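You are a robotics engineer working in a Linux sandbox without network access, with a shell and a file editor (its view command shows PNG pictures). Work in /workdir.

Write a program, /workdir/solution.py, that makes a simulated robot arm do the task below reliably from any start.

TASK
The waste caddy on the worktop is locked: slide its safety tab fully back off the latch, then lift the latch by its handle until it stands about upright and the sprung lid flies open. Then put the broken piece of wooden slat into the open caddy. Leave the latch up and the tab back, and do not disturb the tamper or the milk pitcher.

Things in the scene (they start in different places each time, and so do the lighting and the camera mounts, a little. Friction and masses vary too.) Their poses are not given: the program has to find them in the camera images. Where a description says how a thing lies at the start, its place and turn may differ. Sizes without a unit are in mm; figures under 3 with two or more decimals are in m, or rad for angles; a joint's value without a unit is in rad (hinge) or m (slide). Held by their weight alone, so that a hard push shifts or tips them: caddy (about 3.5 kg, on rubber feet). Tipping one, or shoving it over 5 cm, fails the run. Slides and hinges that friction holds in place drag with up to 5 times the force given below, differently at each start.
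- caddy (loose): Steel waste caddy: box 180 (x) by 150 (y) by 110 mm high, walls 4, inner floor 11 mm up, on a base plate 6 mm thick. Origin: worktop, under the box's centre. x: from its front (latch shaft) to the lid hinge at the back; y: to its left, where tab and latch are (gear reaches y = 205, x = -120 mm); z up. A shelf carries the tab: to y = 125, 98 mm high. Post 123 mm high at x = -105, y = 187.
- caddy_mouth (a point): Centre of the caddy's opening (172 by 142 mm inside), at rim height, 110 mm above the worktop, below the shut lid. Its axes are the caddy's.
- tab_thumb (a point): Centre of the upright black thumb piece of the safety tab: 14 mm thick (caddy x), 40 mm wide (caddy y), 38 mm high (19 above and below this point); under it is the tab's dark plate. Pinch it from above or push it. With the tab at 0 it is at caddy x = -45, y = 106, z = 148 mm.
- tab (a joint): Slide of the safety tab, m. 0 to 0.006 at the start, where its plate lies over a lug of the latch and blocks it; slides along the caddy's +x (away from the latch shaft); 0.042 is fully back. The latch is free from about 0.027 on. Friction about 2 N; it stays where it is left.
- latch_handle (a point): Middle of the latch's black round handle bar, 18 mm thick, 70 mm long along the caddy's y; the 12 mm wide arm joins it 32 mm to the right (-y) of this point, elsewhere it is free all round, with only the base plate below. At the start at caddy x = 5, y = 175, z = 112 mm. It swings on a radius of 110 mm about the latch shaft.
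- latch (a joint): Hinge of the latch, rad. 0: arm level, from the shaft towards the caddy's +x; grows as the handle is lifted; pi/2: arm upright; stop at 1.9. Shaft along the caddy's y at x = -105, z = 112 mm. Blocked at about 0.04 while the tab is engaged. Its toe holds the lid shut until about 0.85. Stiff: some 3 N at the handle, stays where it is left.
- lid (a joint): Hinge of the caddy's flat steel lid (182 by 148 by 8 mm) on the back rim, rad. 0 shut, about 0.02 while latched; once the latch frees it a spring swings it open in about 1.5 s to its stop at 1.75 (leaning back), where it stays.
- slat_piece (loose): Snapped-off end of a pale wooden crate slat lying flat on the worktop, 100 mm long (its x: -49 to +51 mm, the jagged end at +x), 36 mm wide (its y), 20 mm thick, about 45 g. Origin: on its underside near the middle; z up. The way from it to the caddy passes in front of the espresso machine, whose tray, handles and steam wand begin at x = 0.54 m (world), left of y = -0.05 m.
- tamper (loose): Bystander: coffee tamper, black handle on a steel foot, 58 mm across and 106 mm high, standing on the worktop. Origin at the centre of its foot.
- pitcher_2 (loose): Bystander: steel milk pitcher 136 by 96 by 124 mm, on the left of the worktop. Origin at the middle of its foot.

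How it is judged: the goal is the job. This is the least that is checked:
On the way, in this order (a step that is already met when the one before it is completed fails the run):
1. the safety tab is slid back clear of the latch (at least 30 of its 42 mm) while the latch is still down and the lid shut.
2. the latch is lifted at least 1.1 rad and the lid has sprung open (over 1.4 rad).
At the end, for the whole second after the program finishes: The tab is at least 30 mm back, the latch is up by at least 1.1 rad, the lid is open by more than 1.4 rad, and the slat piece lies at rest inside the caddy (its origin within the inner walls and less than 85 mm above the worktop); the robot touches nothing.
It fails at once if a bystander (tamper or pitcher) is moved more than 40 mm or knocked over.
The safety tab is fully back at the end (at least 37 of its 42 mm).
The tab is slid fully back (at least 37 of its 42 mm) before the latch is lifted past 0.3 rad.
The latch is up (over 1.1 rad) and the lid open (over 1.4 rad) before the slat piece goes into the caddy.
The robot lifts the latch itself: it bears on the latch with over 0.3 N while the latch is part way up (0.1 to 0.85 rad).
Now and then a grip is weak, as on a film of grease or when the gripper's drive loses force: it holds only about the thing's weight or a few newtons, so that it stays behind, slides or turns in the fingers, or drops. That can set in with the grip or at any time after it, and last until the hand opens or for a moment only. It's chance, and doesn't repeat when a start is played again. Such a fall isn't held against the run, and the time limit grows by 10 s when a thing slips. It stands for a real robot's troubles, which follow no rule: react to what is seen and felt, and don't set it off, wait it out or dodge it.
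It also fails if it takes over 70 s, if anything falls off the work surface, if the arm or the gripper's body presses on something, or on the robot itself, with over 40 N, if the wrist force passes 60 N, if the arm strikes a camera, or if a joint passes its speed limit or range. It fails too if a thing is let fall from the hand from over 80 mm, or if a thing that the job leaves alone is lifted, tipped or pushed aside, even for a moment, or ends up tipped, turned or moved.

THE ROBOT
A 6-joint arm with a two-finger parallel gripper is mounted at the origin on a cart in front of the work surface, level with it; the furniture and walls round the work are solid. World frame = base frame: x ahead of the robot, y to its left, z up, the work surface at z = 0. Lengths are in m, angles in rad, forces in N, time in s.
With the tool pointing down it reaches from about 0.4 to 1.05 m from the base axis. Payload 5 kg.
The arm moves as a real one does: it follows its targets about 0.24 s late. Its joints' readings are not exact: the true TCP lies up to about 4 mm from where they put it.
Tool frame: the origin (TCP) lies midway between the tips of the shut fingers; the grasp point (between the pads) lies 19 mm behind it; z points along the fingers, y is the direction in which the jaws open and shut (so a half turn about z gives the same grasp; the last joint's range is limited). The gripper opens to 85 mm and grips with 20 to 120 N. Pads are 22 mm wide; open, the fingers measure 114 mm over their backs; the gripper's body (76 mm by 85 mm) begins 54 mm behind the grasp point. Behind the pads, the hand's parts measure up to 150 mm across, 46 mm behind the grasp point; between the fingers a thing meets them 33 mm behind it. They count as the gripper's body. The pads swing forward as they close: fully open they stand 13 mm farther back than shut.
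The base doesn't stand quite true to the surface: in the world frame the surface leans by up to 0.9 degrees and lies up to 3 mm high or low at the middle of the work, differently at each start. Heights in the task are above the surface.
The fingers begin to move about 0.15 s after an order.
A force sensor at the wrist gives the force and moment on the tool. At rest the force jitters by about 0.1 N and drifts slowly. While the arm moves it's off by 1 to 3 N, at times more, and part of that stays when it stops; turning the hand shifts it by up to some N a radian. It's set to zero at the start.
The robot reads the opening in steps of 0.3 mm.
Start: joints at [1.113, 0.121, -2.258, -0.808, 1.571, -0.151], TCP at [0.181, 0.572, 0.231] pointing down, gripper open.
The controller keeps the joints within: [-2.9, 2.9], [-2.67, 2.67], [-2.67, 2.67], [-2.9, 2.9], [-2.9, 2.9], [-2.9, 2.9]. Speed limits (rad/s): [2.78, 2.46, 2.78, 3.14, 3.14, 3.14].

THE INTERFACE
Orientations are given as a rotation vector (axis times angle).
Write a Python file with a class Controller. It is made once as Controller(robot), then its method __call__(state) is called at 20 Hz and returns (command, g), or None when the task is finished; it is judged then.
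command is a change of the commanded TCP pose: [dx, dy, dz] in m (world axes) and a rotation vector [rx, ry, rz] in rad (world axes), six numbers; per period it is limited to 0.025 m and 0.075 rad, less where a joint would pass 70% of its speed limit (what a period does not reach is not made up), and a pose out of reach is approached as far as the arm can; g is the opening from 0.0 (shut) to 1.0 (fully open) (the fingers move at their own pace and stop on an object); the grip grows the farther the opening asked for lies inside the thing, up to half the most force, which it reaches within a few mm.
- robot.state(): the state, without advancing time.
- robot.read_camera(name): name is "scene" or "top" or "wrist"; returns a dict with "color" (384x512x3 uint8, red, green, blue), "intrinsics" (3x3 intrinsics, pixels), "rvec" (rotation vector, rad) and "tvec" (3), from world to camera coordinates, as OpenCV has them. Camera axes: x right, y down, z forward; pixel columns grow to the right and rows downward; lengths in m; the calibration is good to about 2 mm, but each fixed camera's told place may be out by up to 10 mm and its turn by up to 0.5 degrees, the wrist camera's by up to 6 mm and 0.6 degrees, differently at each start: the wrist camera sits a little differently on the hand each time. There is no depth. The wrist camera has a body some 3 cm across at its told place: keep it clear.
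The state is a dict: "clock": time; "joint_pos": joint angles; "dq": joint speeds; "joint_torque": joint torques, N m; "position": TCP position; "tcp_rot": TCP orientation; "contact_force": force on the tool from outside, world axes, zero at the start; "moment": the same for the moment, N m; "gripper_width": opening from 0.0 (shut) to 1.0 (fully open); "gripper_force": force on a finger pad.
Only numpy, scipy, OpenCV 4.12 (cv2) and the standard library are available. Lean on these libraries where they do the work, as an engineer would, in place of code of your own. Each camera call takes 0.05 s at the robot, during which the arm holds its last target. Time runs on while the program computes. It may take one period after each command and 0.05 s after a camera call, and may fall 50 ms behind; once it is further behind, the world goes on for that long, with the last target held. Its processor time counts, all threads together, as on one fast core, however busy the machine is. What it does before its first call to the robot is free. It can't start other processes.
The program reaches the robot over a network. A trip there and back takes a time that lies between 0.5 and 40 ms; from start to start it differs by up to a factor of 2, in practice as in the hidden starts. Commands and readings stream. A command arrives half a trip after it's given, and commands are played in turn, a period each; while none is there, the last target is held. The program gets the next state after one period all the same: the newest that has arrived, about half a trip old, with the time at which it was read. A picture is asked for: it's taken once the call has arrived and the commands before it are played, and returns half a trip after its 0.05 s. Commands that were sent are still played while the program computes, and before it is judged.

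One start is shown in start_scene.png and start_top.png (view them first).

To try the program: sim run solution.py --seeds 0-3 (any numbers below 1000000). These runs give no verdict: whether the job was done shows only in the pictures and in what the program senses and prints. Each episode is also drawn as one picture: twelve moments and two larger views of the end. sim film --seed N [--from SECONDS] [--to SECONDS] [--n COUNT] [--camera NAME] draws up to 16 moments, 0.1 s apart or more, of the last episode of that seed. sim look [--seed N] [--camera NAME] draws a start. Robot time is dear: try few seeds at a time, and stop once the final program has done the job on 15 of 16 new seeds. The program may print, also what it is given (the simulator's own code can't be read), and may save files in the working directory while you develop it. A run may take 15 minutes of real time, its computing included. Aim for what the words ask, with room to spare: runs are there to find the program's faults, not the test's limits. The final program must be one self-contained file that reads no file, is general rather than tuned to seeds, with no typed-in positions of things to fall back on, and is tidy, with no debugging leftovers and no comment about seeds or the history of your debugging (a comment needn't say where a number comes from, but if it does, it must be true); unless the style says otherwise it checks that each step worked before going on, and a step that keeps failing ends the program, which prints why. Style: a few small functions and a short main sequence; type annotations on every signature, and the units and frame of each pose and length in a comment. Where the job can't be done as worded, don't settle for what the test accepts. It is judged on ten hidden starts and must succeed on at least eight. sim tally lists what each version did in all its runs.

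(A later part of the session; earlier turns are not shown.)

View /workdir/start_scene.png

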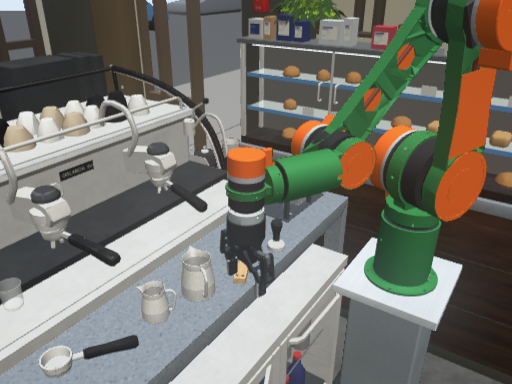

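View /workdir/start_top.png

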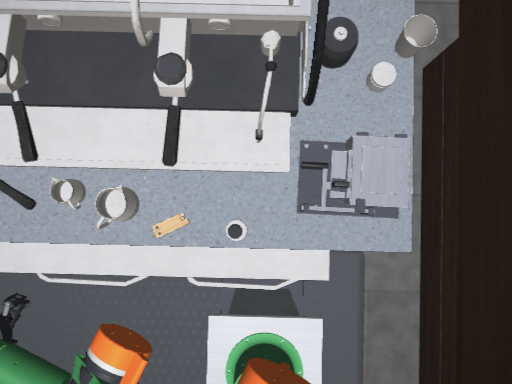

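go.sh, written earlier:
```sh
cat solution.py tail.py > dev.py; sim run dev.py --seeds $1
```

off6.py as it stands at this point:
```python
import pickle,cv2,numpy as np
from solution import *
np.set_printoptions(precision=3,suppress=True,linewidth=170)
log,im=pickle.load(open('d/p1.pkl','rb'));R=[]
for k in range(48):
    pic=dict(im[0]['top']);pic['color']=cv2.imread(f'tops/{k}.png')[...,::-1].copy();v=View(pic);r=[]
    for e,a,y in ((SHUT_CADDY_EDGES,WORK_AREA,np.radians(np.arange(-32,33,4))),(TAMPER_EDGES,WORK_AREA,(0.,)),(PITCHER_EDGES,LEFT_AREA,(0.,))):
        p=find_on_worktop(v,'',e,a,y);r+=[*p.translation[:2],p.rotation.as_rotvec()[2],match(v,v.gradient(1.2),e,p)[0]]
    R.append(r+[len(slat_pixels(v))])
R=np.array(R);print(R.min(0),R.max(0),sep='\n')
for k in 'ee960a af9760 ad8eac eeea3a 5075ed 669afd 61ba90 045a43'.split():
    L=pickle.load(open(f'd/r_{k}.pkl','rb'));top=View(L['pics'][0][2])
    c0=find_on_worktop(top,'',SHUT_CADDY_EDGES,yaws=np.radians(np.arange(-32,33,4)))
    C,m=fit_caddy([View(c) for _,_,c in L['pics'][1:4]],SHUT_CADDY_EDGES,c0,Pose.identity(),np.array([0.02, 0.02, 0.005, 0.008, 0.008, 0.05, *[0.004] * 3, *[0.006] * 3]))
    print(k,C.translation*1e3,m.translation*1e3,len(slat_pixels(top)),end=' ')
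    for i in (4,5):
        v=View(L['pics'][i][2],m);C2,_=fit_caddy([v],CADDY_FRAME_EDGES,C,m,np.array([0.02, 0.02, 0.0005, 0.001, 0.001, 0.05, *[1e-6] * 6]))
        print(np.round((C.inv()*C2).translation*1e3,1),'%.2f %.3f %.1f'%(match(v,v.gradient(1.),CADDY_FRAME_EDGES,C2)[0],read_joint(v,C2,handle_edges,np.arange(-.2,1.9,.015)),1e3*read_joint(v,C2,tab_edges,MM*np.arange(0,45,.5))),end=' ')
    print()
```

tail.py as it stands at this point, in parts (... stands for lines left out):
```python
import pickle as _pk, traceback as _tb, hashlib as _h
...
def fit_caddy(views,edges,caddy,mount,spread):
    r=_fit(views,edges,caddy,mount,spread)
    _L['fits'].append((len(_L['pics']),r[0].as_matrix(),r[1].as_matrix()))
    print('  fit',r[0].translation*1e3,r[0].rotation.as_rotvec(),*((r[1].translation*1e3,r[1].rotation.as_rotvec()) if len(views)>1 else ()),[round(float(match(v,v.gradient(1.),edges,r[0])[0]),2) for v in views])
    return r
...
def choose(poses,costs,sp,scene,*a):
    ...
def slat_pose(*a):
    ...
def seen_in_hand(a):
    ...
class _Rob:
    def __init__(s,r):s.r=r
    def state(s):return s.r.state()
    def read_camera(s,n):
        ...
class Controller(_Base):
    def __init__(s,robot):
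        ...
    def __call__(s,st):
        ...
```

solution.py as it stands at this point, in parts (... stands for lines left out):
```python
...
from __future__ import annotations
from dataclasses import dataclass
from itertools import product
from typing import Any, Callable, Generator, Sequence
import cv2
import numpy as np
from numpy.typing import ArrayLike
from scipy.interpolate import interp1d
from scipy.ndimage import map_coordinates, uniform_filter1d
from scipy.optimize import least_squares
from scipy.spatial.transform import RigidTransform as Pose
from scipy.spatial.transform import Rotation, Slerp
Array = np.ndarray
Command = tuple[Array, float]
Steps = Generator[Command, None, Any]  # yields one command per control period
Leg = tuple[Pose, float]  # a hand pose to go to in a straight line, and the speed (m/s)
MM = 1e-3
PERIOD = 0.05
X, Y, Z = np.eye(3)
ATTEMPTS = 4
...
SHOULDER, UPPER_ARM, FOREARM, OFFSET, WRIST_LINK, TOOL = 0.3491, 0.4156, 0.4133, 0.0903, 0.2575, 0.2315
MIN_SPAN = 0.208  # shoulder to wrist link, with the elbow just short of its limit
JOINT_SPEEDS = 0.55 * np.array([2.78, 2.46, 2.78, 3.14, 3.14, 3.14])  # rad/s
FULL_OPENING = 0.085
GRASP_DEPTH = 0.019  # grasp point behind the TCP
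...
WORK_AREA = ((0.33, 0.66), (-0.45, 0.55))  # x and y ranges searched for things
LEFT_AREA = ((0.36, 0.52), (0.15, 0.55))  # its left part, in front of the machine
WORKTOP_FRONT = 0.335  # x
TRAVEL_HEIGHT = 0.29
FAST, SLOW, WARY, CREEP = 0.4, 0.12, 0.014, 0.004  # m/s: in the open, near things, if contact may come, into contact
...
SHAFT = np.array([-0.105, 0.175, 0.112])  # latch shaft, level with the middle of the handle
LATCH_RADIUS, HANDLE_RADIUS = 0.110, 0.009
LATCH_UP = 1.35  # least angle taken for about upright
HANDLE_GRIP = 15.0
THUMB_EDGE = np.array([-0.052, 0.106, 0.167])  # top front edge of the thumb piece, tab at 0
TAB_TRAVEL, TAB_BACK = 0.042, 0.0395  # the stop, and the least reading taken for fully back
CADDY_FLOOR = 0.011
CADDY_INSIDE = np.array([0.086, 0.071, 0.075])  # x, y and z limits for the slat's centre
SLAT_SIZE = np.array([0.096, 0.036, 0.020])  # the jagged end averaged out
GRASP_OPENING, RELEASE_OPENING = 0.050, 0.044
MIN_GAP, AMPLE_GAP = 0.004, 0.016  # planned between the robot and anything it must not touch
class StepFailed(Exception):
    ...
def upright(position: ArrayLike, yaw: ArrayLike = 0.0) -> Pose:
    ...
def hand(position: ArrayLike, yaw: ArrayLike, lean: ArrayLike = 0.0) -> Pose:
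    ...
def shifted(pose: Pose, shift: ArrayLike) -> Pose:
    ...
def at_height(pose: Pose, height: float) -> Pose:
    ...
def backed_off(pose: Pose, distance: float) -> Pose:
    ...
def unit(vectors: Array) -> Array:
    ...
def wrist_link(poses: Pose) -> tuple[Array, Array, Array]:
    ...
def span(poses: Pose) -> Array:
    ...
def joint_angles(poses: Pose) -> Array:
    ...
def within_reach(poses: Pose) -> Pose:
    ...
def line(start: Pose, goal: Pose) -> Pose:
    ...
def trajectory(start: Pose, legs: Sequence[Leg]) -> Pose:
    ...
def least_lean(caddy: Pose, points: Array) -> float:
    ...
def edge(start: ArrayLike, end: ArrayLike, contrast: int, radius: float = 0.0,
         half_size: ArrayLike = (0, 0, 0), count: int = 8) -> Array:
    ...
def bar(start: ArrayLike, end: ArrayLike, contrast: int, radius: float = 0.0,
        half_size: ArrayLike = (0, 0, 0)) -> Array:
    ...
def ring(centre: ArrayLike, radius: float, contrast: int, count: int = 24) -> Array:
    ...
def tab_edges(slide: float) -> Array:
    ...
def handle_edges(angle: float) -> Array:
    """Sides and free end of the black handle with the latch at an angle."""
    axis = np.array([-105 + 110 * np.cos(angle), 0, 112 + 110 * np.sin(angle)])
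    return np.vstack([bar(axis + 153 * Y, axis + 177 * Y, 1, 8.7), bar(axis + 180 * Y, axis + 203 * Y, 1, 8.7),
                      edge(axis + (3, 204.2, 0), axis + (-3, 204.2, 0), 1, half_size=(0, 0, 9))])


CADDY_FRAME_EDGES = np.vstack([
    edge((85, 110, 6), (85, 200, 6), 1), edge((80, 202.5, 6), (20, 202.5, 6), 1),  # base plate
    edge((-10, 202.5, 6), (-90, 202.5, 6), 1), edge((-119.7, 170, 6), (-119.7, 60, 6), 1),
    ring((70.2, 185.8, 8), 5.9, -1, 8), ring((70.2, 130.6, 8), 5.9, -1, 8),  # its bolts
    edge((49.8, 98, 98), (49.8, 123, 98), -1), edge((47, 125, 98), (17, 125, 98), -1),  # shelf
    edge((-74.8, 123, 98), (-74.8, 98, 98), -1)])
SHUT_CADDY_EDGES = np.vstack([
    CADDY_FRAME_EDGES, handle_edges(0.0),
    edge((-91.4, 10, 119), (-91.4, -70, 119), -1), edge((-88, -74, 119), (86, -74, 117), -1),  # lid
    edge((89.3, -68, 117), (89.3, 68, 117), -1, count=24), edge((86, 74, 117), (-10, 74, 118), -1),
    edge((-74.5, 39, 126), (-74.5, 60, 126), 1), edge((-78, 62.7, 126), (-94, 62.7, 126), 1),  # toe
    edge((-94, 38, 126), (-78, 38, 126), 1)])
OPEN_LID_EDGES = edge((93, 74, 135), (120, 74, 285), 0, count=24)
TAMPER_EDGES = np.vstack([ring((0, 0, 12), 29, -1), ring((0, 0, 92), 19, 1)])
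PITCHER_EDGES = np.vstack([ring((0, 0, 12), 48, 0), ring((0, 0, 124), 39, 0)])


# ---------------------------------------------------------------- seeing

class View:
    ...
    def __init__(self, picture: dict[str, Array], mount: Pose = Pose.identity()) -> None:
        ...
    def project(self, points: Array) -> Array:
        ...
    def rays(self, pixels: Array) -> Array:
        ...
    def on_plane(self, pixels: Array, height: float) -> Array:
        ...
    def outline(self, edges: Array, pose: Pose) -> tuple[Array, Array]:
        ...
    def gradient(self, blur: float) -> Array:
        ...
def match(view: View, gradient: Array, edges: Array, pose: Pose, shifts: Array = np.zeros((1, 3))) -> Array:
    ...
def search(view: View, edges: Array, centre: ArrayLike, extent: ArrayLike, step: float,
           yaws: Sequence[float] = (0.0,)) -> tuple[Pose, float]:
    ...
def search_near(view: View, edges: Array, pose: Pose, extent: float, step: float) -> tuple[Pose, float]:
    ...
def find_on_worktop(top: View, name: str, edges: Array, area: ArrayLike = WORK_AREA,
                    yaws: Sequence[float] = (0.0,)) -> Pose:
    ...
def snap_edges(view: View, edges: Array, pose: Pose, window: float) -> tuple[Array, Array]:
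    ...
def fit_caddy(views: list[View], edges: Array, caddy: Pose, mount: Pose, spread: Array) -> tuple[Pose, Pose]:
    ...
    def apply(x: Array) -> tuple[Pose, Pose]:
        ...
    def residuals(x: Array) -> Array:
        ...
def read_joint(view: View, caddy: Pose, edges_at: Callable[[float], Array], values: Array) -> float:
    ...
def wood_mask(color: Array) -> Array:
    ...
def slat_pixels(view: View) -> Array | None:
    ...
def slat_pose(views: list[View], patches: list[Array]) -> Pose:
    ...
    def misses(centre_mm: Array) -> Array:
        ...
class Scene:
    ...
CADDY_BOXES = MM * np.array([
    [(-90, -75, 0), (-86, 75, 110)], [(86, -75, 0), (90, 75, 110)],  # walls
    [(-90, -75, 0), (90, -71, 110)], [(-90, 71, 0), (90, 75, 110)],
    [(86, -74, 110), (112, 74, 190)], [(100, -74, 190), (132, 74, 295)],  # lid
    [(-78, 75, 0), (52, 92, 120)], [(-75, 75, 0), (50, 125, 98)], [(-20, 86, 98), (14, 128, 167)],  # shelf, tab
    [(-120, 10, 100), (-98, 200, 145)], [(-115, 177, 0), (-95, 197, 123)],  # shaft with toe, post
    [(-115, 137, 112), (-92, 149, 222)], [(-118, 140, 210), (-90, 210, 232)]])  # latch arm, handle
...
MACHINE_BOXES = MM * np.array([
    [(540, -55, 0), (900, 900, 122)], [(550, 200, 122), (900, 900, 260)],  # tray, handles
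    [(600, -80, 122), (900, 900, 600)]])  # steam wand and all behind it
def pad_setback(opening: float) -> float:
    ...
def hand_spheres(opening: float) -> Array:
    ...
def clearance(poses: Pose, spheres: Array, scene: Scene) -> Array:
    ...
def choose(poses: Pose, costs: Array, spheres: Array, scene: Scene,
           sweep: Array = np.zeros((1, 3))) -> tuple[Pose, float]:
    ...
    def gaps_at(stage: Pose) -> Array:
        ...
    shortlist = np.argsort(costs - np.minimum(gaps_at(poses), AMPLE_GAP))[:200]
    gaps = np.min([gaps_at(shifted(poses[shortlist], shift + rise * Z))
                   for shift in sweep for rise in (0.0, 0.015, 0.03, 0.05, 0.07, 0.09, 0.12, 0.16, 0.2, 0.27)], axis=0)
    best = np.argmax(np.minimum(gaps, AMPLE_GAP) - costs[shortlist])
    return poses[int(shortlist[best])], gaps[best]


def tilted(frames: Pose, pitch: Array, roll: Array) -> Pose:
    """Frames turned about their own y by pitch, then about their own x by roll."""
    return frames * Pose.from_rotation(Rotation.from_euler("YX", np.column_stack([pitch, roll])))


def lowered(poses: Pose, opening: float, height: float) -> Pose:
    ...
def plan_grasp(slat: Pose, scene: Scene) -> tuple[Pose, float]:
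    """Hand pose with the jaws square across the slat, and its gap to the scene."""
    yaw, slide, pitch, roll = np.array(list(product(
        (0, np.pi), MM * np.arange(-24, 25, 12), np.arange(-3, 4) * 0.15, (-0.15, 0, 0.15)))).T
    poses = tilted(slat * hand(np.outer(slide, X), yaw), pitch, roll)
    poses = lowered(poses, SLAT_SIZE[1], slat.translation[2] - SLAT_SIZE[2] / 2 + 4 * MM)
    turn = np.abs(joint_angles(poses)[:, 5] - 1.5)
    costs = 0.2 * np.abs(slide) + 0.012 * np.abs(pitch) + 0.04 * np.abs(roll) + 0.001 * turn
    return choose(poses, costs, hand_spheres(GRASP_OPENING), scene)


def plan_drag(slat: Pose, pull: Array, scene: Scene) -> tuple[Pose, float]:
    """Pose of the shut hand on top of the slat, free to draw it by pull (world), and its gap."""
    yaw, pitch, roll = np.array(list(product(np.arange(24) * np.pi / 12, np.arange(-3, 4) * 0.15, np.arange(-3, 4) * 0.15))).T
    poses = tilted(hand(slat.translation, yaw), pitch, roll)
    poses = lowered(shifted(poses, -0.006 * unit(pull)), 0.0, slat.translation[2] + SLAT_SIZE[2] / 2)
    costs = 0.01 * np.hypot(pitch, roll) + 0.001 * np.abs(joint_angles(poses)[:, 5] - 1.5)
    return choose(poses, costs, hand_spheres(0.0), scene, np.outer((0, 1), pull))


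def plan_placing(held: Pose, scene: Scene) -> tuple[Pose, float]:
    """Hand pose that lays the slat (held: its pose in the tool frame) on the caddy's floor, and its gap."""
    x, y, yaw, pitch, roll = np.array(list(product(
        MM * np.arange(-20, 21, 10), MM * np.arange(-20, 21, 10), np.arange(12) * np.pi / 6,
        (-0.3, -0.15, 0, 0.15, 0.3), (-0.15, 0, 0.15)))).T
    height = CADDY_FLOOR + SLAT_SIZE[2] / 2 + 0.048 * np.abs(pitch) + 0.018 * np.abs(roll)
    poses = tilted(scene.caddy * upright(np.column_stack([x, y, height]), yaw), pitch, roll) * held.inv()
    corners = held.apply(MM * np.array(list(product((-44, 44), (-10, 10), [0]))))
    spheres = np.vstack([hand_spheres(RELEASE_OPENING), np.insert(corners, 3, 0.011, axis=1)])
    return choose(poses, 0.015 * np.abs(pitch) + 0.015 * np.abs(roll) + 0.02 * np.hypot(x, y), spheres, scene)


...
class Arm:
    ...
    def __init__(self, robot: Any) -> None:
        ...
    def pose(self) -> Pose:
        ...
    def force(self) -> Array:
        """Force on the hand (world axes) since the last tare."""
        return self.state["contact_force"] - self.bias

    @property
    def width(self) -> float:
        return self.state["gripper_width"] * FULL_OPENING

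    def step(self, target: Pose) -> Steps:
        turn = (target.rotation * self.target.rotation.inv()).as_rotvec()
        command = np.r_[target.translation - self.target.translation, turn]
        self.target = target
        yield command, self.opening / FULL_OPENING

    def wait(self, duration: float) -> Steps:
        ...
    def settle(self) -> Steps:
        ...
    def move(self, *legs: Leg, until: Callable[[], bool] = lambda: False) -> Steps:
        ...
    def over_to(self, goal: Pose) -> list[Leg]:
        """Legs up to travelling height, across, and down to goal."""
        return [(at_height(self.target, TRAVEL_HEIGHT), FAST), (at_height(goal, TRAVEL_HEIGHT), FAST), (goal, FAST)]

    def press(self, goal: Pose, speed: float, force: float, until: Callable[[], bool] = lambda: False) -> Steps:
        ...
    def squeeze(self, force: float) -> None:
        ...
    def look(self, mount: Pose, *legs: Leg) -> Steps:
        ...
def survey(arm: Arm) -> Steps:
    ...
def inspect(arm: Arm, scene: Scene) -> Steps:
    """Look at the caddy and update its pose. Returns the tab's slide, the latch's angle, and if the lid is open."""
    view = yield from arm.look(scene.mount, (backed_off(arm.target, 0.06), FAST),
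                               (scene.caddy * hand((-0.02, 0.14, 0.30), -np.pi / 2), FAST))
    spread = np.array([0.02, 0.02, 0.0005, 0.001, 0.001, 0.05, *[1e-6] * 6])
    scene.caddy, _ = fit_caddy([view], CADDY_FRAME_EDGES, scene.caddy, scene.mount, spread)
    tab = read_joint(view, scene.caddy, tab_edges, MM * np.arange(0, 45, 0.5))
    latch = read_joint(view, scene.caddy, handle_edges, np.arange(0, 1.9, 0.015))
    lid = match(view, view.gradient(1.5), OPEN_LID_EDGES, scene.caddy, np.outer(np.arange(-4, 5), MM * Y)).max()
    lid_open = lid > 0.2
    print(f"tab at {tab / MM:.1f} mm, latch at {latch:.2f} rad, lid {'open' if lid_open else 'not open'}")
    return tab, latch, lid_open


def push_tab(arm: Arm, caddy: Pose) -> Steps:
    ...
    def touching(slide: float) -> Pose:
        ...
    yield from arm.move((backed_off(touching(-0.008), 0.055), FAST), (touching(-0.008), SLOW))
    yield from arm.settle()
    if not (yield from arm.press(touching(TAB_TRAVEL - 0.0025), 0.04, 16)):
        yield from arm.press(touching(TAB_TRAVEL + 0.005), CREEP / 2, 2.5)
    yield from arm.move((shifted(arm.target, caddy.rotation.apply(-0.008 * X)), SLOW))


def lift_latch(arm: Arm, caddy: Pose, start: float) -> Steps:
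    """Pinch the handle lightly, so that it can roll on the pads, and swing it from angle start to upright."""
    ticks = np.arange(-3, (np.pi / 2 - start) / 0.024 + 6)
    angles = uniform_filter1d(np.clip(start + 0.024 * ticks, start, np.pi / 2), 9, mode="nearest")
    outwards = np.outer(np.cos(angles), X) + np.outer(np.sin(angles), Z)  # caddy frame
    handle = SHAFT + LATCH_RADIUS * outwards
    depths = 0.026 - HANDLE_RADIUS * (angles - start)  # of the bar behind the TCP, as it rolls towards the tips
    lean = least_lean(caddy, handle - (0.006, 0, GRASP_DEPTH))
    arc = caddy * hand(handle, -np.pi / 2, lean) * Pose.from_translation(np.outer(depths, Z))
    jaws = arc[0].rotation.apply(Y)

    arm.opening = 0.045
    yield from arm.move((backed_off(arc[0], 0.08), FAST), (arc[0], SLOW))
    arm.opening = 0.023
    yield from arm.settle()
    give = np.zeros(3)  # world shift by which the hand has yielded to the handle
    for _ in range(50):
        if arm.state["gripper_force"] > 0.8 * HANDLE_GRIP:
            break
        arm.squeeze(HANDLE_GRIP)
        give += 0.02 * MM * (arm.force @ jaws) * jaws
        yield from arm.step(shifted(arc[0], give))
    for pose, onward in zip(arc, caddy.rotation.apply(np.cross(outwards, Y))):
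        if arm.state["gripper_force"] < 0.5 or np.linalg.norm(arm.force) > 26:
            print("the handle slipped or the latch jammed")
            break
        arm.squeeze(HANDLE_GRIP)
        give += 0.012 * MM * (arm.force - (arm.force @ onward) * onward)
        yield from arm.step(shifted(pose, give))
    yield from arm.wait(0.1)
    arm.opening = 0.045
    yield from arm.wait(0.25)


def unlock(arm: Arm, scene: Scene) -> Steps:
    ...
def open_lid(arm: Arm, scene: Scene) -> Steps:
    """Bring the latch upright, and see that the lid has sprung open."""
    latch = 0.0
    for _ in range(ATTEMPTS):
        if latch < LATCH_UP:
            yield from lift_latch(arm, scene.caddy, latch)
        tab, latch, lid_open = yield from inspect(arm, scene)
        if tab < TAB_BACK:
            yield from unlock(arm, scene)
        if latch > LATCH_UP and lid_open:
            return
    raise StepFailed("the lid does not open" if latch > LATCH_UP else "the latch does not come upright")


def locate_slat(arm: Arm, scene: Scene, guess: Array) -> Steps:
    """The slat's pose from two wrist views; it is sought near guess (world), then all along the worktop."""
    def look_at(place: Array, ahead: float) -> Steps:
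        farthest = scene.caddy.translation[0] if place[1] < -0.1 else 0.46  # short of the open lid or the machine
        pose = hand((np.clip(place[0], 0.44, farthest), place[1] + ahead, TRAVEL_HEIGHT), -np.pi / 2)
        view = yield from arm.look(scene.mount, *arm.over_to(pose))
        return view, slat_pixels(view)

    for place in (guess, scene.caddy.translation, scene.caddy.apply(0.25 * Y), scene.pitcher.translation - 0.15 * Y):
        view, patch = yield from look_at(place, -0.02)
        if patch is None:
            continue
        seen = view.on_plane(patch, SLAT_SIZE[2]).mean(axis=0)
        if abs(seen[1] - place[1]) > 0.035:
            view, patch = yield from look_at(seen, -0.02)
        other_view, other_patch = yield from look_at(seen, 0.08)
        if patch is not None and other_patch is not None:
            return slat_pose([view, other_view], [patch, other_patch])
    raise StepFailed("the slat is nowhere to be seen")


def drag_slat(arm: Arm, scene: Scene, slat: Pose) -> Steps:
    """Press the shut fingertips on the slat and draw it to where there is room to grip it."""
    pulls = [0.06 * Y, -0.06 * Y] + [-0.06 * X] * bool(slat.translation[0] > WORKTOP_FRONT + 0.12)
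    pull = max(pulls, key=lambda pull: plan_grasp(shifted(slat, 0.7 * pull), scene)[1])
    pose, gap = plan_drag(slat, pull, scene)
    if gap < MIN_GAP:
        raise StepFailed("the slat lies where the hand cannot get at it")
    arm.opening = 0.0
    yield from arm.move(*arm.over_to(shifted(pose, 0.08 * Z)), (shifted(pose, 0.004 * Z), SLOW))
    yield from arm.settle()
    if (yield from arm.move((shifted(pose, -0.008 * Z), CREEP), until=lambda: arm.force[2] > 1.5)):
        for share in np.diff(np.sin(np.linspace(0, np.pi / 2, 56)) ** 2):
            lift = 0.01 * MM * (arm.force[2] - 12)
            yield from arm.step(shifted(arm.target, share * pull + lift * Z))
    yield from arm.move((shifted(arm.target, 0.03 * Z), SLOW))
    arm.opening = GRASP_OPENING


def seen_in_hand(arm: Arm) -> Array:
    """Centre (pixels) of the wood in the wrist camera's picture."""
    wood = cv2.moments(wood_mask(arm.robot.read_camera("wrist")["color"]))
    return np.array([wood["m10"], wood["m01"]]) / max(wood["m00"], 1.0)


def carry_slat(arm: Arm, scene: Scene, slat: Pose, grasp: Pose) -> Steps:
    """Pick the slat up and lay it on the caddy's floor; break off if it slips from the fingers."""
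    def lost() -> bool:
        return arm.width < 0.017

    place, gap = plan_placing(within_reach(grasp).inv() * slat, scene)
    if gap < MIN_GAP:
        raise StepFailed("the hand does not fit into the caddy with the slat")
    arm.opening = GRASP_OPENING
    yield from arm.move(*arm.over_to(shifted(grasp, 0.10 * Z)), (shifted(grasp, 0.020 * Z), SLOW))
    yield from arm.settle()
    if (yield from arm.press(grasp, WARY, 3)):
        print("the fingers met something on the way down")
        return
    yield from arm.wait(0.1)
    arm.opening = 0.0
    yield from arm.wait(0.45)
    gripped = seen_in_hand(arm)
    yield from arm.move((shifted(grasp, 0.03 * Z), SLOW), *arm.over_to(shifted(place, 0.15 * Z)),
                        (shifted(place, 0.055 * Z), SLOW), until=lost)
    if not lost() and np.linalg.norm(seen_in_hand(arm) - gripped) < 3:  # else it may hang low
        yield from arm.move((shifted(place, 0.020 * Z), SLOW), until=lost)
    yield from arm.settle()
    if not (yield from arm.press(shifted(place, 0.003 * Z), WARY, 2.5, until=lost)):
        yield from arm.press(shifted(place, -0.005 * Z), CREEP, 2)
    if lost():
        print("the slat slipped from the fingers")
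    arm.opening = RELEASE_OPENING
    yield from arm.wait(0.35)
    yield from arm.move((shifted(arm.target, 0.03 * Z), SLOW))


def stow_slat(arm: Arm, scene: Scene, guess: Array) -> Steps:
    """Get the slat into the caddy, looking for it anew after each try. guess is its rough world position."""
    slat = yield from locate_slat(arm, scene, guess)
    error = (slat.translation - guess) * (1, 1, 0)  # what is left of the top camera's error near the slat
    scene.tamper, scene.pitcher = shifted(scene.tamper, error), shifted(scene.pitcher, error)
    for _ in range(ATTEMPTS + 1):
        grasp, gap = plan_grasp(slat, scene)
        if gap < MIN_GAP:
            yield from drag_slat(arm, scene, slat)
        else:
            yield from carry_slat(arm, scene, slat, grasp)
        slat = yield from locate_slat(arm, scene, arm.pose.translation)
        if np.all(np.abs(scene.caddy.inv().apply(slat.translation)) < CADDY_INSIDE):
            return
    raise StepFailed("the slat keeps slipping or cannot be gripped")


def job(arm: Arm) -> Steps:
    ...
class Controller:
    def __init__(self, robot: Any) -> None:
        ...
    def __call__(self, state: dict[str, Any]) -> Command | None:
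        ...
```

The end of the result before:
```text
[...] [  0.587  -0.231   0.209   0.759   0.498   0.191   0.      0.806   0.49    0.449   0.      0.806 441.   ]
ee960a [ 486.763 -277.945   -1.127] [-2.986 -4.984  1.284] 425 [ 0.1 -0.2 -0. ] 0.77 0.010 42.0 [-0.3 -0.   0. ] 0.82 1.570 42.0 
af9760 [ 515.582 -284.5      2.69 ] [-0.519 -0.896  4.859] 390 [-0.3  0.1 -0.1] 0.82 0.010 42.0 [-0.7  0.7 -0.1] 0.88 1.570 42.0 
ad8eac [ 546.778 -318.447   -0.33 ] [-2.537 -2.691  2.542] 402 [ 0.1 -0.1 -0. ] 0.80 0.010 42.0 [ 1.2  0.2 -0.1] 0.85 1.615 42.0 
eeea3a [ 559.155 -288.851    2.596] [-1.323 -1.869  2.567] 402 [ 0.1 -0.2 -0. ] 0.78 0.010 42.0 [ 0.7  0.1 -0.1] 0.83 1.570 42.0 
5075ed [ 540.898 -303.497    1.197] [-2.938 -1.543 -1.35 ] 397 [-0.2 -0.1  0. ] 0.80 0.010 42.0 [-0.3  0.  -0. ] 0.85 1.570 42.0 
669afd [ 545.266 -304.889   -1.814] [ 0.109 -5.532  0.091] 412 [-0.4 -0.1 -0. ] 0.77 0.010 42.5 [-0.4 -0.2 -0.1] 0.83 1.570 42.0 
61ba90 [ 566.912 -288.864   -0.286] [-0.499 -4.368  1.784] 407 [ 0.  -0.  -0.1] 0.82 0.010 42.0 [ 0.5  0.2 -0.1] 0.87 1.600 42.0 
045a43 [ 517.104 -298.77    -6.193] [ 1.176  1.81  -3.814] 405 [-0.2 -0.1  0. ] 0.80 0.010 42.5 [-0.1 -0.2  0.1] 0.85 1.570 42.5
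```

```bash
cd /workdir; sh go.sh 200-207 > o1.txt; grep -v -e inhand -e drawn -e 'survey' -e unlock/ -e open_lid/ o1.txt | cut -c1-150
```

```text
seed 200: ran (59.98 s, 3.44 s of it while the program computed)
  peaks (forces smoothed over 0.04 s; joint_speed as a share of its limit): {'wrist_N': 16.26, 'joint_speed': 0.57}
  printed:
      fit [ 545.0534 -290.952     1.464 ] [-0.0038 -0.0102 -0.0508] [ 1.0093 -0.2773 -0.9316] [-0.002   0.0034  0.0064] [0.81, 0.72, 0.69]
      fit [ 545.0287 -291.0393    1.5009] [-0.0036 -0.0103 -0.0515] [0.78]
    tab at 42.0 mm, latch at 0.01 rad, lid not open
      fit [ 544.6671 -290.6688    1.4528] [-0.0038 -0.0103 -0.051 ] [0.83]
    tab at 42.0 mm, latch at 1.56 rad, lid open
    24.6 stow_slat/locate_slat
      slat [502.2079 111.3491  11.6893] 1.38
      choose [0.5022 0.1113 0.0044] [-1.758   0.     -3.1416] gap -13.0
      choose [0.5022 0.1533 0.0044] [-1.758   0.     -3.1416] gap -13.0
      choose [0.5022 0.0693 0.0044] [-1.758   0.     -3.1416] gap -13.0
      choose [0.4602 0.1113 0.0044] [-1.758   0.     -3.1416] gap 10.8
      choose [0.5082 0.1113 0.0254] [-2.618   0.15   -2.8416] gap 16.3
    27.6 stow_slat/drag_slat
    37.1 stow_slat/locate_slat
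      slat [443.2765 111.0407  10.5294] 1.41
      choose [0.4433 0.111  0.0033] [-1.7307  0.     -3.1416] gap 18.7
      choose [ 0.5555 -0.2906  0.0181] [-1.0982 -0.0083 -2.9843] gap 16.7
    41.2 stow_slat/carry_slat
    55.5 stow_slat/locate_slat
      slat [ 555.6845 -291.8296   21.9562] -1.10
    done: tab back, latch up, lid open, slat in the caddy
    58.6 
    log 4de632
seed 201: ran (46.87 s, 2.29 s of it while the program computed)
  peaks (forces smoothed over 0.04 s; joint_speed as a share of its limit): {'wrist_N': 16.34, 'joint_speed': 0.56}
  printed:
      fit [ 484.703  -277.7349   -6.3352] [ 0.0056 -0.0037  0.071 ] [ 0.7733 -1.65   -1.4209] [-0.0002 -0.0023 -0.0096] [0.82, 0.73, 0.68]
      fit [ 484.6502 -277.6919   -6.3482] [ 0.0057 -0.0038  0.071 ] [0.8]
    tab at 42.0 mm, latch at 0.01 rad, lid not open
      fit [ 484.6103 -277.3327   -6.4392] [ 0.0056 -0.0038  0.0688] [0.85]
    tab at 42.0 mm, latch at 1.57 rad, lid open
    24.6 stow_slat/locate_slat
      slat [415.0349 247.4024   8.4842] 0.96
      choose [0.415  0.2474 0.0012] [-2.1842  0.     -3.1416] gap 62.2
      choose [ 0.4634 -0.2778  0.0173] [-1.5014  0.1554  2.9957] gap 11.3
    27.9 stow_slat/carry_slat
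    42.5 stow_slat/locate_slat
      slat [ 463.9971 -278.383    15.3809] -1.52
    done: tab back, latch up, lid open, slat in the caddy
    45.5 
    log 3a95f1
seed 202: ran (48.53 s, 2.38 s of it while the program computed)
  peaks (forces smoothed over 0.04 s; joint_speed as a share of its limit): {'wrist_N': 15.76, 'joint_speed': 0.59}
  printed:
      fit [ 504.4883 -273.6397   -5.0341] [0.0048 0.0049 0.1006] [ 2.6862 -5.5865 -2.3843] [-0.0006 -0.0026 -0.0015] [0.82, 0.75, 0.66]
      fit [ 504.5967 -273.5746   -5.0298] [0.0047 0.005  0.1017] [0.79]
    tab at 42.0 mm, latch at 0.01 rad, lid not open
      fit [ 504.8603 -273.7258   -4.9834] [0.0049 0.0051 0.1013] [0.83]
    tab at 42.0 mm, latch at 1.56 rad, lid open
    24.7 stow_slat/locate_slat
      slat [464.069  134.35     9.0671] -0.91
      choose [0.4641 0.1343 0.0051] [-0.9124 -0.3     3.1416] gap 18.2
      choose [ 0.5039 -0.2639  0.0121] [ 1.1464 -0.3021 -3.1345] gap 6.5
    27.7 stow_slat/carry_slat
    42.4 stow_slat/locate_slat
      slat [ 503.9777 -265.6065   17.4417] 1.15
    done: tab back, latch up, lid open, slat in the caddy
    47.2 
    log 361535
seed 203: ran (51.36 s, 2.38 s of it while the program computed)
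  peaks (forces smoothed over 0.04 s; joint_speed as a share of its limit): {'wrist_N': 17.28, 'joint_speed': 0.55}
  printed:
      fit [ 497.8664 -283.5925    3.0796] [-0.0091 -0.0026 -0.037 ] [-1.6147 -2.3007 -4.953 ] [-0.0049  0.0027 -0.0018] [0.83, 0.71, 0.66]
      fit [ 498.0742 -283.6746    3.079 ] [-0.0091 -0.0028 -0.0352] [0.78]
    tab at 42.0 mm, latch at 0.01 rad, lid not open
      fit [ 498.0695 -283.5802    3.0795] [-0.0091 -0.003  -0.0366] [0.83]
    tab at 42.0 mm, latch at 1.56 rad, lid open
    24.7 stow_slat/locate_slat
      slat [448.1353 116.6212  11.2779] 0.60
      choose [0.4481 0.1166 0.004 ] [-2.5424  0.      3.1416] gap 31.2
      choose [ 0.4986 -0.2825  0.0241] [ 1.0117 -0.1437  3.1343] gap 14.9
    27.7 stow_slat/carry_slat
    45.4 stow_slat/locate_slat
      slat [ 496.6291 -284.215    22.7628] 1.01
    done: tab back, latch up, lid open, slat in the caddy
    50.0 
    log fd6f6e
seed 204: ran (50.61 s, 2.27 s of it while the program computed)
  peaks (forces smoothed over 0.04 s; joint_speed as a share of its limit): {'wrist_N': 23.18, 'joint_speed': 0.55}
  printed:
      fit [ 503.4294 -309.638    -1.9554] [ 0.0042  0.0014 -0.0371] [ 0.7724 -1.4887 -1.0334] [0.0035 0.0031 0.0026] [0.83, 0.79, 0.72]
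      fit [ 503.3401 -309.5071   -1.9936] [ 0.0041  0.0013 -0.0382] [0.82]
    tab at 42.5 mm, latch at 0.01 rad, lid not open
      fit [ 503.2052 -309.3977   -2.0009] [ 0.0041  0.0012 -0.0338] [0.87]
    tab at 42.5 mm, latch at 1.56 rad, lid open
    24.4 stow_slat/locate_slat
      slat [420.7238  84.9973  12.0261] 1.27
      choose [0.4207 0.085  0.0047] [-1.8727  0.     -3.1416] gap 35.9
      choose [ 0.4818 -0.3084  0.0218] [ 2.0576 -0.1859 -3.0993] gap 15.2
    27.4 stow_slat/carry_slat
    43.9 stow_slat/locate_slat
      slat [ 482.0272 -308.7055   19.1024] -1.11
    done: tab back, latch up, lid open, slat in the caddy
    49.2 
    log 423a84
seed 205: ran (50.18 s, 2.59 s of it while the program computed)
  peaks (forces smoothed over 0.04 s; joint_speed as a share of its limit): {'wrist_N': 15.71, 'joint_speed': 0.57}
  printed:
      fit [ 507.7813 -309.532    -2.1322] [ 0.001  -0.0034 -0.0504] [2.2969 2.2015 3.9184] [ 0.0002  0.0001 -0.006 ] [0.84, 0.75, 0.7]
      fit [ 507.7307 -309.395    -2.1495] [ 0.001  -0.0035 -0.0499] [0.82]
    tab at 42.5 mm, latch at 0.01 rad, lid not open
      fit [ 508.0374 -309.4251   -2.2545] [ 0.001  -0.0038 -0.0512] [0.86]
    tab at 42.5 mm, latch at 1.59 rad, lid not open
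      fit [ 507.9854 -309.2648   -2.333 ] [ 0.0008 -0.004  -0.0519] [0.85]
    tab at 42.5 mm, latch at 1.59 rad, lid open
    25.9 stow_slat/locate_slat
      slat [492.9526 135.4543   8.667 ] -0.66
      choose [0.493  0.1355 0.0047] [-0.6596 -0.3     3.1416] gap 14.9
      choose [ 0.5076 -0.3098  0.0219] [ 0.9957 -0.1528  3.1386] gap 14.6
    29.0 stow_slat/carry_slat
    44.3 stow_slat/locate_slat
      slat [ 508.0568 -311.0719   18.962 ] 1.05
    done: tab back, latch up, lid open, slat in the caddy
    48.8 
    log c4bb28
seed 206: ran (49.11 s, 2.39 s of it while the program computed)
  peaks (forces smoothed over 0.04 s; joint_speed as a share of its limit): {'wrist_N': 13.82, 'joint_speed': 0.56}
  printed:
      fit [ 470.4922 -260.7517   -2.9934] [-0.0025 -0.0067 -0.0072] [ 0.6338  1.0703 -0.5006] [-0.0005 -0.0015  0.0048] [0.8, 0.71, 0.69]
      fit [ 470.2902 -260.7009   -3.0647] [-0.0024 -0.0066 -0.0087] [0.76]
    tab at 42.0 mm, latch at 0.01 rad, lid not open
      fit [ 470.5074 -260.5276   -3.1742] [-0.0024 -0.0066 -0.009 ] [0.81]
    tab at 42.0 mm, latch at 1.57 rad, lid open
    24.3 stow_slat/locate_slat
      slat [482.344  273.184    6.5398] 0.26
      choose [0.4823 0.2732 0.0042] [ 0.2607 -0.45    3.1416] gap 26.2
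      choose [ 0.4699 -0.261   0.03  ] [ 1.0392 -0.1512  3.1346] gap 17.2
    27.5 stow_slat/carry_slat
    43.1 stow_slat/locate_slat
      slat [ 470.2516 -263.3331   16.7246] 1.11
    done: tab back, latch up, lid open, slat in the caddy
    47.8 
    log c9965f
seed 207: ran (48.25 s, 2.33 s of it while the program computed)
  peaks (forces smoothed over 0.04 s; joint_speed as a share of its limit): {'wrist_N': 16.38, 'joint_speed': 0.57}
  printed:
      fit [ 497.7044 -302.2247    1.9026] [-0.0017  0.0144  0.0665] [2.3184 2.6079 2.4281] [-0.003   0.0055 -0.0053] [0.81, 0.73, 0.73]
      fit [ 497.4094 -302.0021    1.8096] [-0.0018  0.0145  0.0648] [0.81]
    tab at 42.0 mm, latch at 0.00 rad, lid not open
      fit [ 497.7065 -301.9845    1.7268] [-0.0018  0.0146  0.0661] [0.85]
    tab at 42.0 mm, latch at 1.57 rad, lid open
    24.3 stow_slat/locate_slat
      slat [436.3584 218.3801  13.2364] 0.06
      choose [0.4364 0.2184 0.0076] [ 0.0603 -0.15    3.1416] gap 26.2
      choose [ 0.4773 -0.3016  0.0348] [-1.4844  0.1506  2.9819] gap 16.0
    27.6 stow_slat/carry_slat
    43.9 stow_slat/locate_slat
      slat [ 475.6082 -301.7014   23.0155] -1.48
    done: tab back, latch up, lid open, slat in the caddy
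    46.9 
    log 861bfd
8 run
```

```bash
cd /workdir; cat > off7.py <<'E'
import pickle,glob,cv2,numpy as np
from solution import *
out=[]
for k in '4de632 3a95f1 361535 fd6f6e 423a84 c4bb28 c9965f 861bfd'.split():
    L=pickle.load(open(f'd/r_{k}.pkl','rb'));r=[]
    for n,C,m in L['fits'][1:]:
        v=View(L['pics'][n-1][2],Pose.from_matrix(L['fits'][0][2]));C=Pose.from_matrix(C)
        r.append(round(match(v,v.gradient(1.5),OPEN_LID_EDGES,C,np.outer(np.arange(-4,5),MM*Y)).max(),2))
        if k=='c4bb28':
            I=v.color[...,::-1].copy()
            for u in v.project(v.outline(OPEN_LID_EDGES,C)[0]):cv2.circle(I,tuple(np.round(u).astype(int)),1,(0,0,255),-1)
            out.append(I)
    print(k,r)
cv2.imwrite('m.png',np.hstack(out))
E
python3 off7.py
```

View /workdir/m.png

```text
4de632 [np.float64(0.02), np.float64(0.73)]
3a95f1 [np.float64(0.03), np.float64(0.62)]
361535 [np.float64(0.04), np.float64(0.75)]
fd6f6e [np.float64(0.03), np.float64(0.32)]
423a84 [np.float64(0.04), np.float64(0.48)]
c4bb28 [np.float64(0.03), np.float64(0.19), np.float64(0.2)]
c9965f [np.float64(0.02), np.float64(0.73)]
861bfd [np.float64(0.03), np.float64(0.68)]
```

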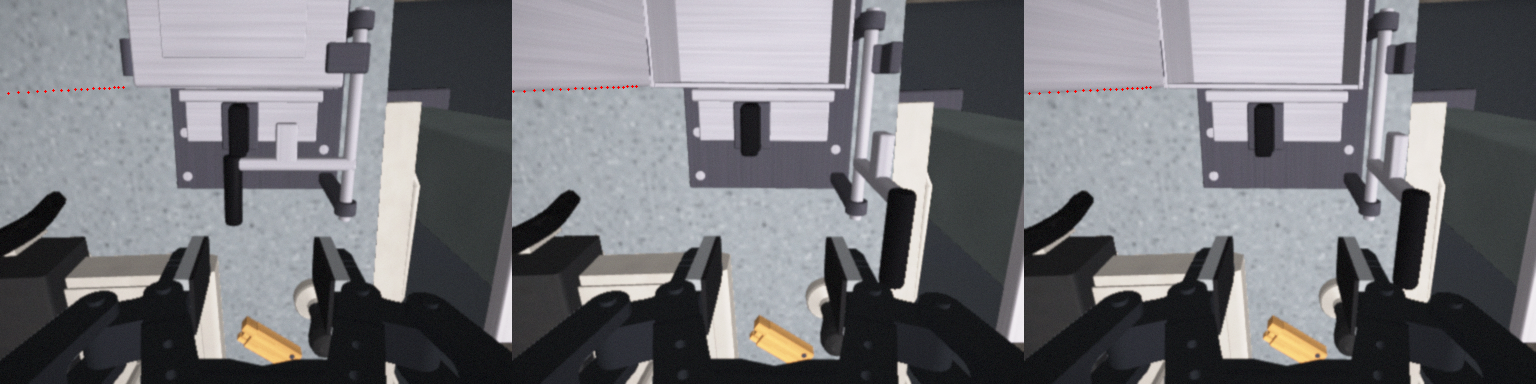

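```bash
cd /workdir; python3 - <<'E'
s=open('solution.py').read()
def rep(a,b):
    global s
    assert a in s,a
    s=s.replace(a,b)
rep("OPEN_LID_EDGES = edge((93, 74, 135), (120, 74, 285), 0, count=24)\n","FLOOR_EDGES = np.vstack([edge((86, 5, 11), (86, 60, 11), 0, count=16), edge((-86, 60, 11), (-86, 5, 11), 0, count=16)])\n")
a=s.index("    lid = match(view");b=s.index("    print(f\"tab at")
s=s[:a]+'''    floor = match(view, view.gradient(1.2), FLOOR_EDGES, scene.caddy, np.outer(np.arange(-2, 3), MM * X)).max()
    lid_open = floor > 0.25  # the floor shows only once the lid has swung well back
'''+s[b:]
rep("    return choose(poses, 0.015 * np.abs(pitch) + 0.015 * np.abs(roll) + 0.02 * np.hypot(x, y), spheres, scene)",
"    costs = 0.015 * np.abs(pitch) + 0.015 * np.abs(roll) + 0.02 * np.hypot(x, y) + turn_cost(poses)\n    return choose(poses, costs, spheres, scene)")
rep('''    turn = np.abs(joint_angles(poses)[:, 5] - 1.5)
    costs = 0.2 * np.abs(slide) + 0.012 * np.abs(pitch) + 0.04 * np.abs(roll) + 0.001 * turn''','''    costs = 0.2 * np.abs(slide) + 0.012 * np.abs(pitch) + 0.04 * np.abs(roll) + turn_cost(poses)''')
rep("0.001 * np.abs(joint_angles(poses)[:, 5] - 1.5)","turn_cost(poses)")
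rep("def tilted(",'''def turn_cost(poses: Pose) -> Array:
    """Cost (as m of gap) of turning the last joint from where it stands with the camera to the right."""
    return 0.0015 * np.abs(joint_angles(poses)[:, 5] - 1.4)


def tilted(''')
open('solution.py','w').write(s)
t=open('off7.py').read().replace("view.gradient(1.5)","").replace("v.gradient(1.5)","v.gradient(1.2)").replace("OPEN_LID_EDGES","FLOOR_EDGES").replace("np.arange(-4,5),MM*Y","np.arange(-2,3),MM*X").replace("'4de632","'ee960a af9760 ad8eac eeea3a 5075ed 669afd 61ba90 045a43 4de632").replace("round(match","round(float(match").replace(".max(),2",".max()),2")
open('off7.py','w').write(t)
E
python3 off7.py
cat > inject.py <<'E'

_B2=Controller
class Controller(_B2):
    def __call__(s,st):
        r=super().__call__(st)
        if r is None:return r
        c,g=r;names=[n for n,_ in _L['log'][-1][4]];d=s.__dict__;z=st['position'][2];w=st['gripper_width']*85
        if 'lift_latch' in names and 'h' not in d and st['gripper_force']>8 and z>HZ:d['h']=1;print('INJECT handle')
        if d.get('h')==1:
            if g>.45:d['h']=2
            else:g=.25
        if 'carry_slat' in names and g==0 and 's' not in d and 30<w<37 and SCOND:d['s']=SN;print('INJECT slat',st['position'])
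        if d.get('s',0)>0:d['s']-=1;g=SG
        return c,g
E
run(){ (cat solution.py tail.py; sed "s/HZ/$2/;s/SCOND/$3/;s/SN/$4/;s/SG/$5/" inject.py) > dev.py; sim run dev.py --seeds $1 | grep -v -e drawn -e survey -e unlock/ | cut -c1-150; }
run 210 0.0 "z>0.0" 16 0.45; run 211 0.135 "z>0.03" 6 0.5;
```

```text
ee960a [0.05, 0.97]
af9760 [0.02, 0.98]
ad8eac [0.01, 0.95]
eeea3a [0.05, 0.89]
5075ed [0.01, 0.96]
669afd [0.02, 0.95]
61ba90 [0.01, 0.99]
045a43 [0.02, 0.95]
4de632 [0.02, 0.98]
3a95f1 [0.02, 0.95]
361535 [0.03, 0.98]
fd6f6e [0.02, 0.91]
423a84 [0.02, 0.93]
c4bb28 [0.04, 0.77, 0.77]
c9965f [0.01, 0.96]
861bfd [0.02, 0.97]
seed 210: stopped at 80.00 s: out of time (80.0 s, 3.75 s of it while the program computed)
  peaks (forces smoothed over 0.04 s; joint_speed as a share of its limit): {'wrist_N': 17.19, 'joint_speed': 0.58}
  printed:
      fit [ 513.97   -280.0167    0.316 ] [-0.0094  0.0043  0.0811] [-3.9357 -6.2623 -0.2664] [-0.0078  0.0024  0.0032] [0.86, 0.78, 0.71]
      fit [ 513.9578 -279.9307    0.2517] [-0.0096  0.0042  0.0808] [0.83]
    tab at 42.0 mm, latch at 0.01 rad, lid not open
    15.8 open_lid/lift_latch
    INJECT handle
    the handle slipped or the latch jammed
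    19.5 open_lid/inspect
      fit [ 513.9368 -280.0018    0.2622] [-0.0099  0.0041  0.0811] [0.83]
    tab at 42.0 mm, latch at 0.01 rad, lid not open
    20.9 open_lid/lift_latch
    28.4 open_lid/inspect
      fit [ 513.9945 -280.0898    0.2362] [-0.01    0.0041  0.081 ] [0.88]
    tab at 42.0 mm, latch at 1.56 rad, lid open
    29.7 stow_slat/locate_slat
      slat [490.6593 177.2716   7.2715] 1.22
      choose [0.4823 0.1548 0.0069] [ 1.2171 -0.3     2.9916] gap 15.3
      choose [ 0.5041 -0.2605  0.0422] [-2.0134 -0.0107  2.9926] gap 16.5
    32.8 stow_slat/carry_slat
    INJECT slat [0.4827 0.1548 0.0077]
      inhand [273.1358 210.8682]
    the slat slipped from the fingers
    43.2 stow_slat/locate_slat
      slat [490.8763 177.2796   7.7326] 1.22
      choose [0.4825 0.1548 0.0073] [ 1.215  -0.3     2.9916] gap 15.2
      choose [ 0.5041 -0.2605  0.0422] [-2.0134 -0.0107  2.9926] gap 16.5
    47.8 stow_slat/carry_slat
      inhand [276.4952 212.9392]
    the slat slipped from the fingers
    57.9 stow_slat/locate_slat
      slat [493.696  175.8817   7.9091] 1.20
      choose [0.485  0.1535 0.0075] [ 1.1981 -0.3     2.9916] gap 13.2
      choose [ 0.5041 -0.2605  0.0422] [-2.0134 -0.0107  2.9926] gap 16.5
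    62.6 stow_slat/carry_slat
    log 8bd716
      inhand [273.2228 211.0174]
      inhand [273.2526 211.7023]
    log 8bd716
    79.4 stow_slat/locate_slat
1 run
seed 211: ran (63.93 s, 3.14 s of it while the program computed)
  peaks (forces smoothed over 0.04 s; joint_speed as a share of its limit): {'wrist_N': 15.0, 'joint_speed': 0.56}
  printed:
      fit [ 491.1683 -288.5273   -4.2172] [0.0068 0.0052 0.0862] [0.0668 0.6697 1.4868] [ 0.0007  0.0017 -0.0078] [0.81, 0.7, 0.66]
      fit [ 491.0919 -288.4547   -4.2961] [0.0068 0.0053 0.0862] [0.79]
    tab at 42.0 mm, latch at 0.01 rad, lid not open
    15.8 open_lid/lift_latch
    INJECT handle
    the handle slipped or the latch jammed
    21.0 open_lid/inspect
      fit [ 490.8717 -288.393    -4.2757] [0.0069 0.0053 0.0826] [0.74]
    tab at 42.0 mm, latch at 0.63 rad, lid not open
    22.2 open_lid/lift_latch
    28.1 open_lid/inspect
      fit [ 491.089  -288.4333   -4.3536] [0.0069 0.0054 0.0835] [0.83]
    tab at 42.0 mm, latch at 1.56 rad, lid open
    29.5 stow_slat/locate_slat
      slat [405.0845 287.6432  10.6039] -1.37
      choose [0.4051 0.2876 0.0033] [-1.3665  0.      3.1416] gap 36.9
      choose [ 0.4701 -0.2893  0.0195] [-1.4881  0.1572  2.9864] gap 9.6
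    32.9 stow_slat/carry_slat
      inhand [267.442  252.1692]
    INJECT slat [0.4038 0.2873 0.0368]
    the slat slipped from the fingers
    41.4 stow_slat/locate_slat
      slat [392.1014 289.0554  11.3073] -1.41
      choose [0.3921 0.2891 0.004 ] [-1.4116  0.      3.1416] gap 41.2
      choose [ 0.4701 -0.2893  0.0195] [-1.4881  0.1572  2.9864] gap 9.6
    44.7 stow_slat/carry_slat
      inhand [267.4243 252.0553]
      inhand [267.4077 252.2152]
    59.6 stow_slat/locate_slat
      slat [ 471.0966 -289.0006   17.0459] -1.52
    done: tab back, latch up, lid open, slat in the caddy
    62.6 
    log 92e9fd
1 run
```

```bash
cd /workdir; python3 - <<'E'
s=open('solution.py').read()
def rep(a,b):
    global s
    assert a in s,a
    s=s.replace(a,b)
a=s.index('def locate_slat');b=s.index('def drag_slat')
s=s[:a]+'''def locate_slat(arm: Arm, scene: Scene, guess: Array) -> Steps:
    """The slat's pose from two wrist views; it is sought near guess (world), then all along the worktop."""
    camera_side = unit(arm.target.rotation.apply(X) * (1, 1, 0))
    yaw = np.arctan2(camera_side[1], camera_side[0])

    def look_at(place: Array, aside: float) -> Steps:
        x, y, _ = place - 0.03 * camera_side + aside * Y
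        farthest = scene.caddy.translation[0] if place[1] < -0.1 else 0.48  # short of the open lid or the machine
        pose = hand((np.clip(x, 0.44, farthest), y, TRAVEL_HEIGHT), yaw)
        view = yield from arm.look(scene.mount, *arm.over_to(pose))
        return view, slat_pixels(view)

    for place in (guess, scene.caddy.translation, scene.caddy.apply(0.25 * Y), scene.pitcher.translation - 0.15 * Y):
        view, patch = yield from look_at(place, -0.05)
        if patch is None:
            continue
        seen = view.on_plane(patch, SLAT_SIZE[2]).mean(axis=0)
        if abs(seen[1] - place[1]) > 0.035:
            view, patch = yield from look_at(seen, -0.05)
        other_view, other_patch = yield from look_at(seen, 0.05)
        if patch is not None and other_patch is not None:
            return slat_pose([view, other_view], [patch, other_patch])
    raise StepFailed("the slat is nowhere to be seen")


'''+s[b:]
a=s.index('def carry_slat');b=s.index('def stow_slat')
s=s[:a]+'''def pick_up(arm: Arm, grasp: Pose) -> Steps:
    """Come down on the grasp pose and close the jaws. True if they hold something."""
    arm.opening = GRASP_OPENING
    yield from arm.move(*arm.over_to(shifted(grasp, 0.10 * Z)), (shifted(grasp, 0.020 * Z), SLOW))
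    yield from arm.settle()
    if (yield from arm.press(grasp, WARY, 3)):
        print("the fingers met something on the way down")
        return False
    yield from arm.wait(0.1)
    arm.opening = 0.0
    yield from arm.wait(0.45)
    return not arm.empty()


def put_down(arm: Arm, place: Pose) -> Steps:
    """Carry the slat to the placing pose and feel for the floor. False if it slipped from the fingers."""
    gripped = seen_in_hand(arm)
    if (yield from arm.move((shifted(arm.target, 0.03 * Z), SLOW), *arm.over_to(shifted(place, 0.15 * Z)),
                            (shifted(place, 0.055 * Z), SLOW), until=arm.empty)):
        return False
    if np.linalg.norm(seen_in_hand(arm) - gripped) < 3:  # if it has moved in the fingers, it may hang low
        yield from arm.move((shifted(place, 0.020 * Z), SLOW), until=arm.empty)
    yield from arm.settle()
    if not (yield from arm.press(shifted(place, 0.003 * Z), WARY, 2.5, until=arm.empty)):
        yield from arm.press(shifted(place, -0.005 * Z), CREEP, 2)
    return not arm.empty()


def carry_slat(arm: Arm, scene: Scene, slat: Pose, grasp: Pose) -> Steps:
    """One try at moving the slat into the caddy; it ends with the hand open."""
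    place, gap = plan_placing(within_reach(grasp).inv() * slat, scene)
    if gap < MIN_GAP:
        raise StepFailed("the hand does not fit into the caddy with the slat")
    if (yield from pick_up(arm, grasp)) and not (yield from put_down(arm, place)):
        print("the slat slipped from the fingers")
    arm.opening = max(arm.opening, RELEASE_OPENING)
    yield from arm.wait(0.25)


'''+s[b:]
rep('''    def step(self''','''    def empty(self) -> bool:
        """Whether the jaws have closed past the slat's thinnest side."""
        return self.width < SLAT_SIZE[2] - 3 * MM

    def step(self''')
rep('''        """Legs up to travelling height, across, and down to goal."""
        return [(at_height(self.target, TRAVEL_HEIGHT), FAST), (at_height(goal, TRAVEL_HEIGHT), FAST), (goal, FAST)]''','''        """Legs up to travelling height (slowly at first), across, and down to goal."""
        clear = at_height(self.target, min(self.target.translation[2] + 0.03, TRAVEL_HEIGHT))
        return [(clear, SLOW), (at_height(self.target, TRAVEL_HEIGHT), FAST),
                (at_height(goal, TRAVEL_HEIGHT), FAST), (goal, FAST)]''')
rep('''arm.move((shifted(arm.target, 0.03 * Z), SLOW), *arm.over_to(shifted(place, 0.15 * Z)),
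                            (shifted(place, 0.055 * Z), SLOW), until=arm.empty)''','''arm.move(*arm.over_to(shifted(place, 0.15 * Z)), (shifted(place, 0.055 * Z), SLOW), until=arm.empty)''')
open('solution.py','w').write(s)
E
sed -i "s/'look_at')/'look_at','pick_up','put_down')/" tail.py
cat > inj.sh <<'E'
(cat solution.py tail.py; sed "s/HZ/$2/;s/SCOND/$3/;s/SN/$4/;s/SG/$5/" inject.py) > dev.py; sim run dev.py --seeds $1 | grep -v -e drawn -e survey -e unlock/ -e '  fit' -e open_lid/ | cut -c1-150
E
sh inj.sh 210 1.0 "z>0.0" 16 0.45; sh inj.sh 212 0.17 "z>0.2 and st['position'][1]<0.05" 6 0.5
```

```text
seed 210: ran (58.23 s, 2.76 s of it while the program computed)
  peaks (forces smoothed over 0.04 s; joint_speed as a share of its limit): {'wrist_N': 17.0, 'joint_speed': 0.57}
  printed:
    tab at 42.0 mm, latch at 0.01 rad, lid not open
    tab at 42.0 mm, latch at 1.59 rad, lid open
    24.3 stow_slat/locate_slat
      slat [490.6138 177.2108   8.4346] 1.22
      choose [0.4823 0.1547 0.008 ] [ 1.2169 -0.3     2.9916] gap 15.4
      choose [ 0.5044 -0.2602  0.0422] [-2.0164 -0.0111  2.9922] gap 16.8
    27.4 stow_slat/carry_slat
    INJECT slat [0.4826 0.1548 0.0089]
      inhand [272.8545 210.225 ]
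    the slat slipped from the fingers
    35.9 stow_slat/locate_slat
      slat [490.8136 176.8826   6.5288] 1.20
      choose [0.4822 0.1545 0.0061] [ 1.2045 -0.3     2.9916] gap 15.8
      choose [ 0.5044 -0.2602  0.0422] [-2.0164 -0.0111  2.9922] gap 16.8
    39.0 stow_slat/carry_slat
      inhand [273.3766 210.4642]
      inhand [273.4498 211.0604]
    53.8 stow_slat/locate_slat
      slat [ 493.2039 -282.0226   19.2893] 1.18
    done: tab back, latch up, lid open, slat in the caddy
    56.9 
    log 8bd716
1 run
seed 212: ran (59.9 s, 2.77 s of it while the program computed)
  peaks (forces smoothed over 0.04 s; joint_speed as a share of its limit): {'wrist_N': 23.68, 'joint_speed': 0.56}
  printed:
    tab at 42.5 mm, latch at 0.01 rad, lid not open
    INJECT handle
    tab at 42.0 mm, latch at 1.54 rad, lid open
    24.7 stow_slat/locate_slat
      slat [392.8011 212.395   13.1814] -1.15
      choose [0.3928 0.2124 0.0059] [-1.1451  0.      3.1416] gap 41.2
      choose [ 0.511  -0.3187  0.0262] [-1.9611  0.1513  3.001 ] gap 8.7
    28.0 stow_slat/carry_slat
      inhand [261.8214 270.5486]
    INJECT slat [0.4323 0.0467 0.2914]
    the slat slipped from the fingers
    36.6 stow_slat/locate_slat
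      slat [474.8848 -87.4124  16.2866] 0.73
      choose [ 0.4749 -0.0874  0.0128] [0.7275 0.     2.9916] gap 15.3
      choose [ 0.5111 -0.32    0.0226] [-1.9625  0.0013  2.8509] gap 8.6
    40.3 stow_slat/carry_slat
      inhand [261.3294 268.804 ]
      inhand [261.2429 268.3502]
    55.3 stow_slat/locate_slat
      slat [ 511.0597 -321.4035   24.4668] 1.15
    done: tab back, latch up, lid open, slat in the caddy
    58.5 
    log 07ef6f
1 run
```

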